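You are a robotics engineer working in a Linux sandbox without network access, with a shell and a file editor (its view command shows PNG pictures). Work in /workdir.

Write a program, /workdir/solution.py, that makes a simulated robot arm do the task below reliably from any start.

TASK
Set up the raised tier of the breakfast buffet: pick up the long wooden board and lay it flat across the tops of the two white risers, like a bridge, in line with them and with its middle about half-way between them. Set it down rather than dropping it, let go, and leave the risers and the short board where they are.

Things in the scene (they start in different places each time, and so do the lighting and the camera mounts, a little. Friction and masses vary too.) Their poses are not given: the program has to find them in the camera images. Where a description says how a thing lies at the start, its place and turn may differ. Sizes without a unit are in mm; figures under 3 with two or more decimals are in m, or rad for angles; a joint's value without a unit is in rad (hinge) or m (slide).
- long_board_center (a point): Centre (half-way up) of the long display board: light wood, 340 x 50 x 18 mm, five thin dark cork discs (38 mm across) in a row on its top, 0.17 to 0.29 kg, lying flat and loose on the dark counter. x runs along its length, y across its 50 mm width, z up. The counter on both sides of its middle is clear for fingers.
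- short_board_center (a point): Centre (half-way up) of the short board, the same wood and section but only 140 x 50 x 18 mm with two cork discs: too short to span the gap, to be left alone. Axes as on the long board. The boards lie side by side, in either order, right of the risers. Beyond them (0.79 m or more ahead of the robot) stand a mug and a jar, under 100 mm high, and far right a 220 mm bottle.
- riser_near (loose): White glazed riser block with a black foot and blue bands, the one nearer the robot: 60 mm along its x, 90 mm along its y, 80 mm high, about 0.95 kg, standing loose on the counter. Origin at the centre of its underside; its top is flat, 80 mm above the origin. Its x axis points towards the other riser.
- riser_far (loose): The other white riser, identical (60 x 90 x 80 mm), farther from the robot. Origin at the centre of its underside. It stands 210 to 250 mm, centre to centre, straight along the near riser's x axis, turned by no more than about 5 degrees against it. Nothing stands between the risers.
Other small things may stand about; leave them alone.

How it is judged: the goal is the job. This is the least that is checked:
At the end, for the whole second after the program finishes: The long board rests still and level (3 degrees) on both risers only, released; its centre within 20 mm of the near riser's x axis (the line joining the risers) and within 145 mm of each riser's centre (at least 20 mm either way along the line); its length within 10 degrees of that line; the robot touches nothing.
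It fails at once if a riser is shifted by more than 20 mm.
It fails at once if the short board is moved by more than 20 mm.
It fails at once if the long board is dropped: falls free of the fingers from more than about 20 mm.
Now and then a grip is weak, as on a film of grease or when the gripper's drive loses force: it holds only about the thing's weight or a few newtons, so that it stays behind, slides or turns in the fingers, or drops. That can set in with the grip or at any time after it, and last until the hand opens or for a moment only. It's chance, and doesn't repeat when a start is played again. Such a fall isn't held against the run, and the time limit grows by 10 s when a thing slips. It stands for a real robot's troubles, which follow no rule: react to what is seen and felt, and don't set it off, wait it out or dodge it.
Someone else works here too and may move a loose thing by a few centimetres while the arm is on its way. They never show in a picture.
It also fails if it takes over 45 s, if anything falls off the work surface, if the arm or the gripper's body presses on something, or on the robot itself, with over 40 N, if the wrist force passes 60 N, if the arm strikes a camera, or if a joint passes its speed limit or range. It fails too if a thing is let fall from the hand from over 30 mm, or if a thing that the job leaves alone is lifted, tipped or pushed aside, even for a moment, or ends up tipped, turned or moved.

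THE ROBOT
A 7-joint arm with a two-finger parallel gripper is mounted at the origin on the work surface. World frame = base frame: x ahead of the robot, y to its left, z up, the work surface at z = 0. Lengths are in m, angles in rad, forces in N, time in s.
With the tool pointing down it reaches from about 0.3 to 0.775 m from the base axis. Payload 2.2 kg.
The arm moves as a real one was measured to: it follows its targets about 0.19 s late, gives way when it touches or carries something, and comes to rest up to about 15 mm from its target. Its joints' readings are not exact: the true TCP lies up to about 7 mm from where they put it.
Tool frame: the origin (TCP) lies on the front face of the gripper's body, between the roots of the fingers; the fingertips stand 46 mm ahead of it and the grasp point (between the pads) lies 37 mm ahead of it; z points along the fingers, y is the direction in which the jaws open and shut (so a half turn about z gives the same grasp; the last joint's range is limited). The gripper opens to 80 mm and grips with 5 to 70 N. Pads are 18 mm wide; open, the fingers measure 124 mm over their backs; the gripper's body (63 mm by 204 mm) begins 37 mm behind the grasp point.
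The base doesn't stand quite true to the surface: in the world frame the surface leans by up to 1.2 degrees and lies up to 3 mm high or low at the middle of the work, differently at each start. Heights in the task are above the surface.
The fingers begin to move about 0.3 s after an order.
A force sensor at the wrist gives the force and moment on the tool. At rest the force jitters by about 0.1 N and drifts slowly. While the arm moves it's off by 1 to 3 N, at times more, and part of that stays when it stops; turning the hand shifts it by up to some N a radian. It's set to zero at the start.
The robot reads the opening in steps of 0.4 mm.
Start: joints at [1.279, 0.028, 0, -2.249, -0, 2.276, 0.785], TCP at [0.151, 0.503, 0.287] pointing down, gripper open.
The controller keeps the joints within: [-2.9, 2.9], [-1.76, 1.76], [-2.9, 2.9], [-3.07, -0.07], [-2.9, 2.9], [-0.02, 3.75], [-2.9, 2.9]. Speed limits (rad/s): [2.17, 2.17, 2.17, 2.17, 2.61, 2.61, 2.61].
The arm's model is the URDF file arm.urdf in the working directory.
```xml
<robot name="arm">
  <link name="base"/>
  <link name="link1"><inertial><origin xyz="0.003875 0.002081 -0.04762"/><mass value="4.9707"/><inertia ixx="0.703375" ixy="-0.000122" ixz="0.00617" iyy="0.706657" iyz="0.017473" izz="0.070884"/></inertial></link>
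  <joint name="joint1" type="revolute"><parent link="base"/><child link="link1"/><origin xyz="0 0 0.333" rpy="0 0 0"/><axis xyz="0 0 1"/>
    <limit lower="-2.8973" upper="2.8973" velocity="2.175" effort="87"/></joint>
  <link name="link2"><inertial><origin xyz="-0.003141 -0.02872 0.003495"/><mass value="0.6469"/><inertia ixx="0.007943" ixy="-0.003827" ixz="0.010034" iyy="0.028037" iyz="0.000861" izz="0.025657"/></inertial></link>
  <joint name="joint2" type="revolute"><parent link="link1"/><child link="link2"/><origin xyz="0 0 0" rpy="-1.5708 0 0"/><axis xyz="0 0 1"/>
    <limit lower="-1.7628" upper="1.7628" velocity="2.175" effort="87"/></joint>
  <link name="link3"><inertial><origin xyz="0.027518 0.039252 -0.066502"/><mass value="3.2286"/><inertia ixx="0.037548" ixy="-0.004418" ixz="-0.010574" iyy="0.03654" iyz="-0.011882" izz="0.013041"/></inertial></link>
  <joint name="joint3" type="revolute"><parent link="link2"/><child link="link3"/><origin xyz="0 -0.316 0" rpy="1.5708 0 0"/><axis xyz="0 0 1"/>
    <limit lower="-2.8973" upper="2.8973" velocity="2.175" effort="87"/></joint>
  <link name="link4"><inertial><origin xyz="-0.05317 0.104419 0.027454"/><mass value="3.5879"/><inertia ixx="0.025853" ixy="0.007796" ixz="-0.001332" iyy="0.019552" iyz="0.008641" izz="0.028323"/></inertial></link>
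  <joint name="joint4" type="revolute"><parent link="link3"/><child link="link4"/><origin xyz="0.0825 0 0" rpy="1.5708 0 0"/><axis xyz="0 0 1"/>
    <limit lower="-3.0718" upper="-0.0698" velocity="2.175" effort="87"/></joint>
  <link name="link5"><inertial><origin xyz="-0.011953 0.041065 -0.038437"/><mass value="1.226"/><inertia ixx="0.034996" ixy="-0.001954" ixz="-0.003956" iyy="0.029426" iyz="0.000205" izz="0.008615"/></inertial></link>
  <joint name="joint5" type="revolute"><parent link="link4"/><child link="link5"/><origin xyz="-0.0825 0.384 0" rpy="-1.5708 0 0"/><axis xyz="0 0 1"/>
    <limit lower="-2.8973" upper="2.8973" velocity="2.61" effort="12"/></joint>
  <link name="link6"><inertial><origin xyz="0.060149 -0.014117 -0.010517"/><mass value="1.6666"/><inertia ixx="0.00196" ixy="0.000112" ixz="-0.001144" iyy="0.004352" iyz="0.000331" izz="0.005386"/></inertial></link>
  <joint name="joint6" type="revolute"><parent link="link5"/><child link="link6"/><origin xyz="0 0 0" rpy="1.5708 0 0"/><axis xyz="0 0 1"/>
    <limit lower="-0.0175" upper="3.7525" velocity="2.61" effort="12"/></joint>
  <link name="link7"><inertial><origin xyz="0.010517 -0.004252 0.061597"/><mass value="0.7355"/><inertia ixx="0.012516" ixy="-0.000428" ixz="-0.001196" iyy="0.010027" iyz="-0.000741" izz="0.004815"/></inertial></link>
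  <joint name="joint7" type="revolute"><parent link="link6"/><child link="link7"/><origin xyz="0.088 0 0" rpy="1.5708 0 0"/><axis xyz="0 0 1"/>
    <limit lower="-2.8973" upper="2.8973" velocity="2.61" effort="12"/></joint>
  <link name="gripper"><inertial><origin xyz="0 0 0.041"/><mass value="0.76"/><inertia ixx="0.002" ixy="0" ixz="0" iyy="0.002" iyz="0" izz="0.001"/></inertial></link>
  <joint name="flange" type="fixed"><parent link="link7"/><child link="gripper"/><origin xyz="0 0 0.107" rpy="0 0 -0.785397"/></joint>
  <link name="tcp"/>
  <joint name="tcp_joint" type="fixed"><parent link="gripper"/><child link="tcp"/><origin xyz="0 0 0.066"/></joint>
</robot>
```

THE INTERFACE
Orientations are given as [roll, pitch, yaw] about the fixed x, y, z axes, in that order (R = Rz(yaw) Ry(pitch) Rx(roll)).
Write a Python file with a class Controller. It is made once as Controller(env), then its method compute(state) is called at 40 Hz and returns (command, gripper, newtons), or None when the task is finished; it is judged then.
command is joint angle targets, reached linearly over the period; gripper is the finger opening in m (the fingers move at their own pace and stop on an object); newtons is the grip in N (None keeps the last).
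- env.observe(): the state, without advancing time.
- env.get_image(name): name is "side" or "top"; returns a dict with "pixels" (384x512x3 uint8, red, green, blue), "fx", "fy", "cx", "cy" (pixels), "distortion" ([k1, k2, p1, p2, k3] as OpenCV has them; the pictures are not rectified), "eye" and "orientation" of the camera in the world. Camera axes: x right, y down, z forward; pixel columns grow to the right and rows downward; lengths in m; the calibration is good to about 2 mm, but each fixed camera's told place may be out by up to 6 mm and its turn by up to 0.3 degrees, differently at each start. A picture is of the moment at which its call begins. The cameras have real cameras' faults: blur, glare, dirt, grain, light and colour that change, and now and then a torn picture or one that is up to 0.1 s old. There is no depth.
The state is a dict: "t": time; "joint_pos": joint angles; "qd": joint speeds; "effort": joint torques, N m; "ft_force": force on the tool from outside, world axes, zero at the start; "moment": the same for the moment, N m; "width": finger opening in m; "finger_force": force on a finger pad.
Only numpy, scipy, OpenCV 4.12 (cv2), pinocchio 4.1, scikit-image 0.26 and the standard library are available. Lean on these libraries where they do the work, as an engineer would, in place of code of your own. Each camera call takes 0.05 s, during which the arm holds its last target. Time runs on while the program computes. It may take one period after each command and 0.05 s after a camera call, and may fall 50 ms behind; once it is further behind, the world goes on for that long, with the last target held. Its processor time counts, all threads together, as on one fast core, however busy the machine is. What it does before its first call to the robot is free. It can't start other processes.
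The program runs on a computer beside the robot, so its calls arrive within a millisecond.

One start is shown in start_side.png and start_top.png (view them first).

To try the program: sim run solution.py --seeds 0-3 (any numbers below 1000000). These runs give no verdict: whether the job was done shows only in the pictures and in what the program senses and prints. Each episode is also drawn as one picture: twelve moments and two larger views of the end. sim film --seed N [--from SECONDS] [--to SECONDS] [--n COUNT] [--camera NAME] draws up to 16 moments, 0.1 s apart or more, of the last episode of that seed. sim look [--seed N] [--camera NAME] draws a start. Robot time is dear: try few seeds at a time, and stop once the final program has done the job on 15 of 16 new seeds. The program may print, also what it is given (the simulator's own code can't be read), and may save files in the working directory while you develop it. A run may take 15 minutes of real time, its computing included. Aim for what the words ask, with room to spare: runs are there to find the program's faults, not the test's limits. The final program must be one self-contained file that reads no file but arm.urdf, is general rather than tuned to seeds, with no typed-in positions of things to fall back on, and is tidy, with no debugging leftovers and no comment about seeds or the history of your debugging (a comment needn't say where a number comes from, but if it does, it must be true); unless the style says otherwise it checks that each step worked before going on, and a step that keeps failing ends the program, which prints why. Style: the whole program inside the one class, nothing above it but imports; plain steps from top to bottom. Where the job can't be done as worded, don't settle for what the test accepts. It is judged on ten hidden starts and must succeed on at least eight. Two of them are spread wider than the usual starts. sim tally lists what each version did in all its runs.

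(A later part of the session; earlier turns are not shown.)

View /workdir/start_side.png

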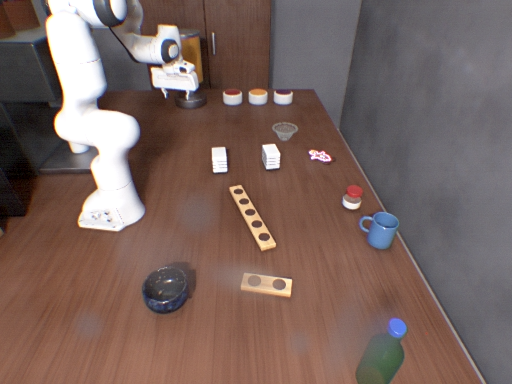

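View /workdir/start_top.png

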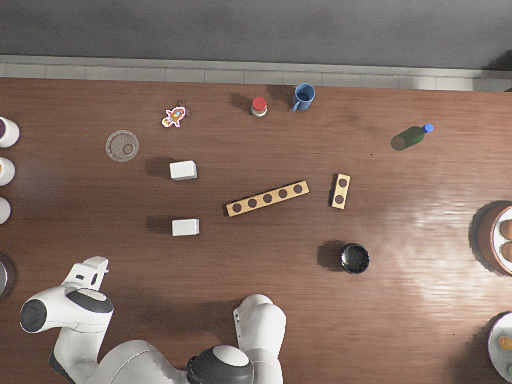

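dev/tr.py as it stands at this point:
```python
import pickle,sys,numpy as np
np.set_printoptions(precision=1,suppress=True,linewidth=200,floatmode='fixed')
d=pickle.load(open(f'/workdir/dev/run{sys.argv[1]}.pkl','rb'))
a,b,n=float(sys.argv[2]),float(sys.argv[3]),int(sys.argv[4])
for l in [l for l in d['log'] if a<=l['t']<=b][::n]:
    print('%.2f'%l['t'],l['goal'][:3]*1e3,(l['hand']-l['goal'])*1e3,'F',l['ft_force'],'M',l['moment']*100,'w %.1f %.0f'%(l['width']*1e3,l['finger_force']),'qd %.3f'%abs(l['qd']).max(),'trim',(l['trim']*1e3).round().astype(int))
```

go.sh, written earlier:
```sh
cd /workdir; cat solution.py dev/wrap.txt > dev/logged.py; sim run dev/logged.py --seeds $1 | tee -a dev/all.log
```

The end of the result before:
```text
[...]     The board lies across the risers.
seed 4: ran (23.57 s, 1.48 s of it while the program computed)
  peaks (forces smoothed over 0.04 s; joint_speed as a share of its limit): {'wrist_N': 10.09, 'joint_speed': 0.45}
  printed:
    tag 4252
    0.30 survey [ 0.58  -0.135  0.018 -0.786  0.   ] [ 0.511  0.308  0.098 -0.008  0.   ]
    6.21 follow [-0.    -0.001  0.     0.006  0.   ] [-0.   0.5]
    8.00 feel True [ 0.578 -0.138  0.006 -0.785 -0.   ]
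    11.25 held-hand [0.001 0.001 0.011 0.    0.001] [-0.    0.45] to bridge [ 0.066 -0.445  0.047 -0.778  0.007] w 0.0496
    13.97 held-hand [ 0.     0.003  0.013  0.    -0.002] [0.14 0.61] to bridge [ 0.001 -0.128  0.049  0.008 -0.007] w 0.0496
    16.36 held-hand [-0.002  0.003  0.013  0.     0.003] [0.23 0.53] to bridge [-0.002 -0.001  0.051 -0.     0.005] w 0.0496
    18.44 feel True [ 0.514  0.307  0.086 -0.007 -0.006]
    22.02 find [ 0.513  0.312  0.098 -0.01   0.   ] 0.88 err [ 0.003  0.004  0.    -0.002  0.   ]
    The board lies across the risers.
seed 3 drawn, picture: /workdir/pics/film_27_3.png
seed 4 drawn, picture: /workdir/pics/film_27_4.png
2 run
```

```bash
cd /workdir; python3 dev/tr.py 57392 9.3 13 4 | sed 's/ trim.*//';echo; python3 dev/tr.py 57392 19 25 4| sed 's/ trim.*//'; sh dev/go.sh 5-10
```

View /workdir/pics/film_27_3.png

```text
9.31 [ 570.8 -346.9   14.8] [-4.1  0.9  4.2 -7.0  0.6] F [-0.4 -0.7  0.3] M [ 0.5  1.9 -0.5] w 79.9 0 qd 0.068
9.41 [ 570.8 -346.9   11.8] [-3.7  0.6  4.3 -6.5  0.6] F [-0.2 -0.2  0.0] M [-0.1  1.6 -0.3] w 79.9 0 qd 0.076
9.51 [ 570.8 -346.9    8.8] [-3.2  0.2  4.4 -6.0  0.5] F [ 0.6 -0.5  0.3] M [0.3 1.2 0.1] w 79.9 0 qd 0.080
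9.61 [ 570.8 -346.9    5.8] [-2.7 -0.2  4.3 -5.4  0.5] F [-0.2 -0.5  0.2] M [-0.1  0.9 -0.4] w 79.9 0 qd 0.081
9.71 [ 570.8 -346.9    2.8] [-2.3 -0.6  4.1 -4.8  0.4] F [-0.2 -0.5  0.1] M [0.6 2.1 0.0] w 79.9 0 qd 0.079
9.81 [ 570.8 -346.9   -0.2] [-1.9 -0.9  3.9 -4.4  0.4] F [ 0.1 -0.3 -0.0] M [ 0.6  2.5 -0.9] w 79.9 0 qd 0.078
9.91 [ 570.7 -347.0   -3.2] [-1.6 -1.1  3.8 -4.0  0.4] F [ 0.3 -0.3  0.6] M [ 0.0  2.9 -0.7] w 79.9 0 qd 0.075
10.01 [ 570.7 -347.0   -6.2] [-1.0 -1.5  6.1 -3.9  0.1] F [-3.9  2.2  7.4] M [34.6 54.8  0.7] w 79.9 4 qd 0.026
10.11 [ 569.8 -348.5    0.2] [ 0.1 -0.0 -0.3  0.0 -0.0] F [-3.5  2.3  6.5] M [30.5 50.5 -1.7] w 79.9 3 qd 0.002
10.21 [ 569.8 -348.5    1.1] [ 0.3 -0.7 -0.8 -0.6 -0.2] F [-0.1  0.1 -0.4] M [3.8 5.1 0.4] w 79.9 0 qd 0.027
10.31 [ 569.8 -348.5    1.8] [ 1.9 -3.1  0.9 -2.4 -1.2] F [ 0.1 -1.2  0.7] M [-5.2 -6.4 -0.9] w 79.9 0 qd 0.023
10.41 [ 569.8 -348.5    1.9] [ 1.7 -4.3  1.5 -4.1 -1.3] F [-0.1 -0.4 -0.7] M [0.8 5.5 0.1] w 79.9 0 qd 0.011
10.51 [ 569.8 -348.5    1.9] [ 1.3 -4.5  1.4 -4.7 -1.3] F [-0.1 -0.3 -0.1] M [ 0.6  3.8 -0.6] w 79.9 0 qd 0.006
10.61 [ 569.8 -348.5    1.9] [ 1.2 -4.4  1.3 -4.7 -1.2] F [ 0.1 -0.3 -0.2] M [0.6 3.3 0.4] w 79.9 0 qd 0.002
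10.71 [ 569.8 -348.5    1.9] [ 1.1 -4.4  1.2 -4.7 -1.2] F [-0.0 -0.2  0.1] M [ 0.8  3.4 -0.1] w 79.2 0 qd 0.002
10.81 [ 569.8 -348.5    1.9] [ 1.1 -4.4  1.2 -4.7 -1.2] F [-0.1 -0.1 -0.1] M [ 1.1  3.4 -0.2] w 71.5 0 qd 0.002
10.91 [ 569.8 -348.5    1.9] [ 1.1 -4.4  1.2 -4.7 -1.2] F [ 0.2 -0.3 -0.1] M [ 1.5  3.3 -0.6] w 62.0 0 qd 0.001
11.01 [ 569.8 -348.5    1.9] [ 0.8 -4.2  1.0 -4.7 -1.0] F [-0.2  0.5  0.1] M [ 9.1 14.1 -0.2] w 51.7 0 qd 0.003
11.11 [ 569.8 -348.5    1.9] [ 0.8 -4.2  1.0 -4.7 -1.0] F [-0.5  0.0  0.6] M [ 5.9 13.0  0.2] w 49.6 50 qd 0.001
11.21 [ 569.8 -348.5    3.0] [ 0.8 -4.2 -0.2 -4.7 -1.0] F [-0.2  0.1  0.4] M [ 5.6 12.5 -0.0] w 49.6 50 qd 0.003
11.31 [ 569.8 -348.5    9.8] [ 0.8 -4.2 -6.9 -4.7 -1.0] F [ 0.2 -0.2 -0.9] M [-0.4  1.9  0.1] w 49.6 50 qd 0.002
11.41 [ 569.8 -348.5   24.1] [  0.9  -4.3 -20.4  -4.7  -1.0] F [ 0.1  0.3 -3.9] M [ 1.4  5.7 -0.3] w 49.6 50 qd 0.048
11.51 [ 569.8 -348.5   44.8] [  2.0  -5.0 -34.2  -4.7  -1.1] F [-0.0  0.5 -4.9] M [1.8 6.7 0.5] w 49.6 50 qd 0.210
11.61 [ 569.8 -348.5   68.9] [  4.4  -6.4 -40.9  -4.7  -1.5] F [ 0.5  0.0 -5.0] M [ 1.1  5.8 -0.6] w 49.6 50 qd 0.408
11.71 [ 569.8 -348.5   92.6] [  7.3  -8.2 -37.4  -4.7  -2.1] F [ 0.4  0.6 -2.8] M [-1.8  1.2  0.1] w 49.6 50 qd 0.535
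11.81 [ 569.8 -348.5  111.9] [  8.4  -8.8 -26.3  -4.7  -2.3] F [-1.1  0.1 -3.4] M [-3.0 -2.1 -0.7] w 49.6 50 qd 0.546
11.91 [ 569.8 -348.5  124.3] [  6.4  -7.5 -13.1  -4.7  -1.7] F [ 1.7 -1.2 -0.3] M [-2.8 -1.6 -0.1] w 49.6 50 qd 0.440
12.01 [ 569.8 -348.5  129.3] [ 2.8 -5.0 -2.9 -4.3 -0.8] F [ 0.4 -0.2 -2.2] M [ 3.1  8.9 -0.3] w 49.6 50 qd 0.249
12.11 [ 569.8 -348.5  129.9] [ 1.0 -3.3  2.3 -3.5 -0.6] F [ 0.2 -0.3 -0.7] M [-0.9  1.1 -0.0] w 49.6 50 qd 0.063
12.21 [ 569.8 -348.5  129.9] [-1.2 -1.3 -0.1 -2.8  0.4] F [-0.1 -0.4 -1.8] M [-2.1 -0.1 -0.5] w 49.6 50 qd 0.099
12.31 [ 569.8 -348.5  129.9] [-4.4  1.2 -4.4 -2.0  2.1] F [-0.4  0.1 -2.6] M [-0.2  2.7  0.2] w 49.6 50 qd 0.075
12.41 [ 569.8 -348.5  129.9] [-6.0  2.6 -6.6 -1.4  2.9] F [ 0.3 -0.4 -3.0] M [-0.3  2.3 -0.5] w 49.6 50 qd 0.023
12.51 [ 569.8 -348.5  129.9] [-6.0  3.0 -6.8 -0.9  3.0] F [ 0.0 -0.2 -2.4] M [-4.5 -4.3 -0.3] w 49.6 50 qd 0.003
12.61 [ 569.8 -348.5  129.9] [-5.9  3.1 -6.8 -0.6  3.0] F [ 0.2 -0.1 -2.8] M [-2.7 -2.1 -0.1] w 49.6 50 qd 0.003
12.71 [ 569.8 -348.5  129.9] [-5.9  3.2 -6.8 -0.4  3.0] F [ 0.1 -0.1 -2.9] M [-2.1 -0.6 -0.7] w 49.6 50 qd 0.002
12.81 [ 569.8 -348.5  129.9] [-5.7  3.2 -6.6 -0.2  3.0] F [ 0.1 -0.1 -2.6] M [-1.9  0.1 -0.1] w 49.6 50 qd 0.009
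12.91 [ 569.8 -348.5  129.9] [-5.1  2.9 -6.0 -0.1  2.7] F [ 0.5  0.1 -2.9] M [-1.9 -0.5 -0.8] w 49.6 50 qd 0.022

19.13 [519.2 295.5 135.6] [-0.0 -0.3 -1.8 -4.8  3.2] F [ 0.2 -0.3 -2.7] M [ 2.2 -3.3 -0.8] w 49.6 50 qd 0.002
19.23 [519.2 295.5 133.0] [-0.0 -0.3  0.7 -4.8  3.2] F [-0.1 -0.6 -2.9] M [ 2.2 -2.5 -0.4] w 49.6 50 qd 0.002
19.33 [519.2 295.5 126.6] [-0.2 -0.4  6.6 -4.8  4.0] F [ 0.4 -0.6 -1.7] M [  7.2 -10.7  -0.8] w 49.6 50 qd 0.032
19.43 [519.2 295.5 118.6] [-2.3 -1.6  9.3 -4.8 12.1] F [-0.2 -0.9 -1.5] M [ 3.9 -4.6  0.0] w 49.6 50 qd 0.120
19.53 [519.2 295.5 112.2] [-4.7 -3.0  5.9 -4.9 20.6] F [ 1.1 -0.9 -2.5] M [ 3.1 -3.5 -0.5] w 49.6 50 qd 0.186
19.63 [519.2 295.5 109.7] [-5.8 -3.6 -1.9 -4.9 24.1] F [ 0.7 -0.6 -2.9] M [ 4.8 -6.1 -0.9] w 49.6 50 qd 0.177
19.73 [519.2 295.5 109.5] [-5.5 -3.4 -8.2 -4.9 22.6] F [ 0.1 -1.0 -3.4] M [ 3.7 -5.7 -0.6] w 49.6 50 qd 0.120
19.83 [519.2 295.5 109.5] [-4.4 -2.8 -8.9 -4.8 17.8] F [ 0.7 -1.4 -2.6] M [ 4.2 -6.5  0.2] w 49.6 50 qd 0.046
19.93 [519.2 295.5 106.5] [-3.2 -2.2 -5.0 -4.8 14.4] F [-0.3 -0.6 -2.3] M [ 4.9 -6.6  0.2] w 49.6 50 qd 0.016
20.03 [519.2 295.5 103.6] [-2.4 -1.7 -1.6 -4.7 11.2] F [-0.4 -0.7 -2.7] M [ 2.6 -1.6 -0.9] w 49.6 50 qd 0.064
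20.13 [519.2 295.5 100.6] [-0.6 -0.7  2.4 -4.7  3.8] F [-0.1 -1.0 -3.1] M [ 1.4 -0.4 -1.2] w 49.6 50 qd 0.076
20.23 [519.2 295.5  97.6] [ 1.8  0.6  7.0 -4.8 -3.8] F [-0.0 -0.4 -2.4] M [ 3.3 -4.0 -0.3] w 49.6 50 qd 0.044
20.33 [519.2 295.5  94.6] [ 2.8  1.1 10.4 -4.9 -7.7] F [-0.2 -0.6 -2.5] M [ 2.4 -0.9 -0.5] w 49.6 50 qd 0.041
20.43 [519.2 295.5  91.6] [ 3.0  1.1 11.7 -5.1 -8.7] F [ 0.1 -1.0 -2.4] M [ 1.9 -1.2 -0.7] w 49.6 50 qd 0.054
20.53 [519.2 295.5  88.6] [ 2.9  1.0 11.2 -5.1 -8.1] F [ 0.3 -0.9 -2.1] M [ 1.9 -1.5 -0.9] w 49.6 50 qd 0.080
20.63 [519.2 295.5  85.6] [ 2.5  0.7  9.5 -5.2 -6.8] F [ 0.4 -0.6 -3.0] M [ 1.8 -1.4 -0.1] w 49.6 50 qd 0.094
20.73 [519.2 295.5  82.6] [ 1.9  0.4  7.5 -5.2 -5.2] F [-0.8 -1.0 -2.8] M [ 1.3 -1.2 -0.9] w 49.6 50 qd 0.092
20.83 [519.2 295.5  79.6] [ 1.7  0.2  6.0 -5.2 -5.0] F [-0.2 -1.2 -0.8] M [  2.6 -21.1  -1.8] w 49.6 50 qd 0.114
20.93 [519.2 295.5  76.6] [ 2.7  0.8  8.4 -5.2 -9.5] F [-0.6 -1.1  2.8] M [-12.9  -6.5  -3.4] w 49.6 50 qd 0.024
21.03 [519.2 295.5  73.6] [  2.9   0.9  11.4  -5.2 -10.4] F [-0.8 -1.1  3.4] M [-23.3  -3.1  -4.7] w 49.6 50 qd 0.006
21.13 [522.2 296.4  85.0] [0.0 0.0 0.0 0.0 0.0] F [-1.1 -1.3  5.2] M [-30.4   6.9  -5.3] w 49.6 50 qd 0.017
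21.23 [522.2 296.4  85.0] [ 0.5  0.3  0.3  0.0 -1.8] F [-0.0 -0.6 -1.6] M [-8.2 -8.4 -2.8] w 49.6 50 qd 0.025
21.33 [522.2 296.4  85.0] [ 1.4  0.7  1.0 -0.1 -3.9] F [ 0.1 -0.7 -2.7] M [ 0.8 -0.1 -1.0] w 49.6 50 qd 0.014
21.43 [522.2 296.4  85.0] [ 1.6  0.8  1.1 -0.2 -4.3] F [ 0.2 -0.6 -2.8] M [ 0.5  0.3 -1.2] w 49.6 50 qd 0.002
21.53 [522.2 296.4  85.0] [ 2.3  1.2  1.7 -0.2 -5.7] F [-0.4 -0.8 -0.2] M [ 0.2  1.1 -0.6] w 56.0 0 qd 0.033
21.63 [522.2 296.4  85.0] [ 3.4  1.9  2.7 -0.2 -8.0] F [-0.2 -0.7 -0.0] M [ 1.1  0.8 -0.7] w 65.5 0 qd 0.021
21.73 [522.2 296.4  85.0] [ 3.9  2.2  3.2 -0.2 -9.1] F [ 0.3 -0.7  0.2] M [ 1.2  0.8 -0.5] w 75.3 0 qd 0.005
21.83 [522.2 296.4  85.0] [ 4.0  2.2  3.3 -0.2 -9.3] F [-0.1 -0.9  0.1] M [ 0.6  1.0 -0.5] w 79.6 0 qd 0.002
21.93 [522.2 296.4  85.0] [ 4.0  2.2  3.3 -0.2 -9.2] F [ 0.1 -0.8  0.3] M [ 0.9  1.6 -1.0] w 79.9 0 qd 0.002
22.03 [522.2 296.4  85.8] [ 4.0  2.2  2.5 -0.2 -9.3] F [-0.0 -0.6 -0.0] M [ 0.6  1.6 -0.8] w 79.9 0 qd 0.002
22.13 [522.2 296.4  92.9] [  4.4   2.5  -4.1  -0.2 -10.3] F [-0.1 -1.2 -1.3] M [-3.4  7.1 -0.6] w 79.9 0 qd 0.025
22.23 [522.2 296.4 108.1] [  6.7   3.8 -13.7  -0.3 -17.8] F [ 0.3 -0.6 -0.9] M [ 3.8 -4.6 -0.5] w 79.9 0 qd 0.152
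22.33 [522.2 296.4 127.2] [  6.8   3.8 -21.3  -0.3 -16.9] F [-2.0  0.3 -1.1] M [-0.7  5.0 -0.9] w 79.9 0 qd 0.314
22.43 [522.2 296.4 143.9] [  7.4   4.2 -18.8  -0.2 -18.7] F [-0.9 -1.8 -0.8] M [-6.9 13.5 -0.9] w 79.9 0 qd 0.426
22.53 [522.2 296.4 153.2] [  9.7   5.6  -2.9   1.5 -27.9] F [ 1.6 -1.2  1.9] M [ 2.6 -0.8 -0.3] w 79.9 0 qd 0.429
22.63 [522.2 296.4 155.0] [  9.2   5.3  14.7   2.5 -29.9] F [ 0.3 -0.6  2.9] M [-0.0  2.5 -0.1] w 79.9 0 qd 0.284
22.73 [521.5 296.7 155.1] [  8.1   4.1  20.6   1.4 -25.4] F [ 0.5 -0.4  2.2] M [ 0.6  1.6 -0.7] w 79.9 0 qd 0.062
22.83 [516.9 298.1 156.1] [  8.0   0.1  13.6  -6.4 -13.3] F [ 0.9 -1.3  0.4] M [ 2.8 -6.2 -0.1] w 79.9 0 qd 0.193
22.93 [506.0 301.6 158.4] [ 10.0  -6.8   1.1 -21.5   6.4] F [ 0.7 -1.5  0.4] M [-2.9 -2.9 -1.9] w 79.9 0 qd 0.224
23.03 [488.0 307.4 162.3] [ 18.1 -12.2 -10.3 -40.3  18.8] F [ 2.1 -1.5 -0.5] M [ -4.0 -10.0  -0.7] w 79.9 0 qd 0.254
23.13 [463.0 315.4 167.6] [ 28.6 -15.5 -19.4 -58.6  25.9] F [ 2.0 -1.4 -0.5] M [ -2.1 -16.2  -1.6] w 79.9 0 qd 0.404
23.23 [432.2 325.2 174.2] [ 37.4 -17.1 -24.6 -74.2  29.9] F [ 2.2 -0.2 -0.3] M [  0.3 -15.7  -1.6] w 79.9 0 qd 0.564
23.33 [397.3 336.4 181.6] [ 42.9 -17.2 -26.1 -85.3  31.3] F [ 3.2 -2.8 -0.7] M [  2.5 -13.9  -1.0] w 79.9 0 qd 0.664
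23.43 [360.7 348.1 189.5] [ 44.8 -16.4 -25.0 -91.1  30.3] F [ 3.1 -0.3 -0.2] M [ 5.6 -9.5 -0.9] w 79.9 0 qd 0.699
23.53 [324.6 359.7 197.1] [ 42.7 -15.8 -23.6 -89.3  27.8] F [ 1.5 -0.5  0.4] M [ 6.2 -3.5 -0.6] w 79.9 0 qd 0.694
23.63 [291.5 370.3 204.2] [ 38.1 -15.3 -22.2 -79.7  22.8] F [ 0.6 -0.7  0.9] M [ 5.5  1.8 -0.5] w 79.9 0 qd 0.700
23.73 [263.4 379.3 210.2] [ 32.0 -14.1 -19.8 -67.6  16.4] F [ 0.1 -0.7  0.2] M [ 6.3  5.2 -0.1] w 79.9 0 qd 0.657
23.83 [241.8 386.2 214.8] [ 24.4 -12.2 -16.6 -53.2  11.7] F [ 0.3  1.6 -0.4] M [6.3 8.1 0.3] w 79.9 0 qd 0.563
23.93 [227.4 390.8 217.9] [ 16.2 -10.1 -13.3 -37.8   8.3] F [-0.2  0.5  1.4] M [7.6 9.9 0.5] w 79.9 0 qd 0.424
24.03 [219.9 393.2 219.5] [  8.6  -8.3 -10.6 -23.6   7.3] F [0.2 1.0 0.2] M [ 6.7 11.3  0.1] w 79.9 0 qd 0.275
24.13 [217.6 393.9 220.0] [  3.8  -7.3  -8.8 -13.5   7.4] F [-1.1  0.0  0.1] M [5.9 9.9 0.9] w 79.9 0 qd 0.120
24.23 [217.5 393.9 220.0] [  3.5  -7.3  -7.9 -13.0   7.3] F [-0.2 -0.0  0.3] M [ 5.8  3.2 -0.3] w 79.9 0 qd 0.053
24.33 [217.5 393.9 220.0] [  5.6  -8.5  -7.8 -18.7   7.6] F [ 0.4 -0.0 -0.6] M [ 2.5 -2.2 -0.6] w 79.9 0 qd 0.054
seed 5: ran (35.42 s, 2.07 s of it while the program computed)
  peaks (forces smoothed over 0.04 s; joint_speed as a share of its limit): {'wrist_N': 13.21, 'joint_speed': 0.49}
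  printed:
    tag 27488
    0.30 survey [ 0.354 -0.295  0.018 -0.666  0.   ] [0.51  0.321 0.098 0.104 0.   ]
    8.02 follow [ 0.001  0.     0.    -0.005  0.   ] [0.19 0.43]
    10.05 feel True [ 0.355 -0.295 -0.005 -0.665 -0.   ]
    At 10.2 s: the hand ran into something
    13.43 find [ 0.354 -0.295  0.018 -0.665  0.   ] 0.90 err [-0.156 -0.616 -0.08  -0.769  0.   ]
    17.09 follow [ 0.     0.     0.    -0.003  0.   ] [0.19 0.44]
    19.16 feel True [ 0.355 -0.294 -0.005 -0.667 -0.   ]
    22.43 held-hand [ 0.002  0.004  0.019  0.    -0.003] [0.2  0.38] to bridge [-0.155 -0.61   0.045 -0.772  0.001] w 0.0496
    25.91 held-hand [0.001 0.006 0.011 0.    0.006] [0.13 0.56] to bridge [ 0.015 -0.125  0.038  0.002  0.006] w 0.0496
    28.19 held-hand [-0.     0.007  0.012  0.     0.008] [0.19 0.53] to bridge [-0.001 -0.001  0.05   0.     0.01 ] w 0.0496
    30.23 feel True [ 0.513  0.317  0.087  0.104 -0.01 ]
    33.83 find [0.513 0.327 0.097 0.113 0.   ] 0.90 err [ 0.003  0.006 -0.001  0.009  0.   ]
    The board lies across the risers.
seed 6: ran (22.82 s, 1.64 s of it while the program computed)
  peaks (forces smoothed over 0.04 s; joint_speed as a share of its limit): {'wrist_N': 12.64, 'joint_speed': 0.43}
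  printed:
    tag 95730
    0.30 survey [ 0.505  0.004  0.018 -0.189  0.   ] [ 0.491  0.282  0.098 -0.294  0.   ]
    6.16 follow [ 0.001  0.001  0.    -0.012  0.   ] [0.14 0.54]
    8.00 feel True [ 0.505  0.004  0.004 -0.191 -0.001]
    11.25 held-hand [0.    0.006 0.013 0.    0.01 ] [0.16 0.57] to bridge [ 0.011 -0.272  0.047  0.105  0.016] w 0.0496
    13.49 held-hand [0.    0.005 0.012 0.    0.016] [0.26 0.49] to bridge [-0.036 -0.122  0.048 -0.008  0.015] w 0.0496
    15.89 held-hand [-0.001  0.007  0.011  0.     0.015] [0.27 0.5 ] to bridge [-0.002 -0.     0.05  -0.     0.016] w 0.0496
    17.91 feel True [ 0.494  0.279  0.086 -0.294 -0.005]
    21.23 find [ 0.493  0.285  0.097 -0.293  0.   ] 0.89 err [ 0.002  0.003 -0.001  0.001  0.   ]
    The board lies across the risers.
seed 7: ran (24.82 s, 1.65 s of it while the program computed)
  peaks (forces smoothed over 0.04 s; joint_speed as a share of its limit): {'wrist_N': 8.99, 'joint_speed': 0.52}
  printed:
    tag 64501
    0.30 survey [ 0.438 -0.385  0.018  0.818  0.   ] [ 0.544  0.135  0.098 -0.397  0.   ]
    6.79 follow [ 0.001 -0.     0.     0.     0.   ] [0.15 0.47]
    8.86 feel True [ 0.439 -0.385 -0.004  0.819 -0.   ]
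    12.11 held-hand [-0.001  0.002  0.016  0.     0.003] [0.18 0.38] to bridge [-0.108 -0.516  0.043  1.214  0.003] w 0.0496
    15.94 held-hand [-0.006  0.003  0.012  0.    -0.007] [0.11 0.58] to bridge [-0.057 -0.118  0.041 -0.001 -0.009] w 0.0496
    17.86 held-hand [-0.006  0.007  0.011  0.    -0.003] [0.16 0.55] to bridge [-0.001  0.003  0.047 -0.003 -0.001] w 0.0496
    19.94 feel True [ 0.552  0.132  0.087 -0.4   -0.005]
    23.27 find [ 0.546  0.14   0.097 -0.398  0.   ] 0.89 err [ 0.002  0.005 -0.001 -0.001  0.   ]
    The board lies across the risers.
seed 8: ran (37.19 s, 2.12 s of it while the program computed)
  peaks (forces smoothed over 0.04 s; joint_speed as a share of its limit): {'wrist_N': 12.52, 'joint_speed': 0.44}; upsets: ['long_board was moved 16 mm at 4.5 s']
  printed:
    tag 11927
    0.30 survey [ 0.461 -0.151  0.018 -0.88   0.   ] [0.489 0.246 0.098 0.192 0.   ]
    7.20 follow [0.009 0.012 0.    0.006 0.   ] [0.08 0.49]
    8.75 follow [ 0.     0.001  0.    -0.006  0.   ] [0.09 0.5 ]
    10.56 feel True [ 0.471 -0.139  0.002 -0.88  -0.   ]
    At 12.1 s: the board slipped out of the fingers
    16.51 find [ 0.474 -0.135  0.017 -0.867  0.   ] 0.91 err [-0.014 -0.381 -0.081 -1.059  0.   ]
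    20.06 follow [ 0.001 -0.     0.    -0.001  0.   ] [0.07 0.49]
    21.94 feel True [ 0.474 -0.136  0.002 -0.873 -0.001]
    25.19 held-hand [ 0.001  0.002  0.012  0.    -0.022] [0.09 0.42] to bridge [-0.016 -0.381  0.044 -1.07  -0.017] w 0.0496
    27.85 held-hand [-0.001  0.     0.015  0.    -0.   ] [0.12 0.54] to bridge [ 0.025 -0.129  0.046  0.008  0.002] w 0.0496
    30.26 held-hand [-0.002  0.     0.015  0.     0.   ] [0.18 0.53] to bridge [-0.001 -0.     0.049 -0.001  0.003] w 0.0496
    32.30 feel True [ 0.493  0.248  0.082  0.193 -0.003]
    35.60 find [0.491 0.248 0.097 0.195 0.   ] 0.88 err [ 0.002  0.002 -0.001  0.003  0.   ]
    The board lies across the risers.
seed 9: ran (24.72 s, 1.69 s of it while the program computed)
  peaks (forces smoothed over 0.04 s; joint_speed as a share of its limit): {'wrist_N': 9.94, 'joint_speed': 0.51}; upsets: ['long_board was moved 22 mm at 3.8 s']
  printed:
    tag 37294
    0.30 survey [ 0.538 -0.192  0.018  1.501  0.   ] [ 0.531  0.271  0.098 -0.555  0.   ]
    6.19 follow [-0.018 -0.011  0.    -0.001  0.   ] [-0.    0.55]
    7.66 follow [-0.     0.001  0.     0.001  0.   ] [0.09 0.52]
    9.44 feel True [ 0.52  -0.201  0.003  1.503  0.001]
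    12.69 held-hand [ 0.003 -0.002  0.011  0.     0.027] [0.04 0.42] to bridge [-0.012 -0.474  0.044  2.056  0.025] w 0.0496
    15.63 held-hand [0.008 0.002 0.015 0.    0.016] [0.28 0.43] to bridge [-0.06  -0.11   0.05   3.147  0.018] w 0.0496
    17.43 held-hand [0.007 0.004 0.014 0.    0.012] [0.31 0.42] to bridge [-0.     0.001  0.05   3.138  0.009] w 0.0496
    19.63 feel True [0.525 0.27  0.08  2.586 0.003]
    23.13 find [ 0.531  0.273  0.095 -0.546  0.   ] 0.88 err [-0.001  0.002 -0.003  0.01   0.   ]
    The board lies across the risers.
seed 10: ran (35.18 s, 1.97 s of it while the program computed)
  peaks (forces smoothed over 0.04 s; joint_speed as a share of its limit): {'wrist_N': 11.04, 'joint_speed': 0.5}
  printed:
    tag 8613
    0.30 survey [ 0.508 -0.18   0.018  0.473  0.   ] [0.488 0.247 0.098 0.155 0.   ]
    6.43 follow [0. 0. 0. 0. 0.] [0.28 0.55]
    8.27 feel True [ 0.507 -0.179  0.002  0.472  0.   ]
    At 9.8 s: the board slipped out of the fingers
    14.29 find [ 0.509 -0.181  0.018  0.479  0.   ] 0.91 err [ 0.021 -0.429 -0.08   0.324  0.   ]
    17.78 follow [-0.     0.     0.    -0.001  0.   ] [0.27 0.54]
    19.66 feel True [ 0.508 -0.18   0.002  0.475 -0.001]
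    22.91 held-hand [-0.003  0.006  0.014  0.    -0.005] [0.26 0.5 ] to bridge [ 0.014 -0.423  0.046  0.321 -0.   ] w 0.0496
    25.73 held-hand [-0.004  0.007  0.011  0.     0.007] [0.16 0.6 ] to bridge [ 0.016 -0.123  0.045 -0.002  0.007] w 0.0496
    28.24 held-hand [-0.005  0.007  0.012  0.     0.009] [0.2  0.57] to bridge [ 0.    -0.002  0.05  -0.002  0.012] w 0.0496
    30.28 feel True [ 0.495  0.241  0.086  0.157 -0.007]
    33.58 find [0.491 0.25  0.097 0.157 0.   ] 0.91 err [ 0.003  0.003 -0.001  0.002  0.   ]
    The board lies across the risers.
seed 5 drawn, picture: /workdir/pics/film_33_5.png
seed 6 drawn, picture: /workdir/pics/film_33_6.png
seed 7 drawn, picture: /workdir/pics/film_33_7.png
seed 8 drawn, picture: /workdir/pics/film_33_8.png
seed 9 drawn, picture: /workdir/pics/film_33_9.png
seed 10 drawn, picture: /workdir/pics/film_33_10.png
6 run
```

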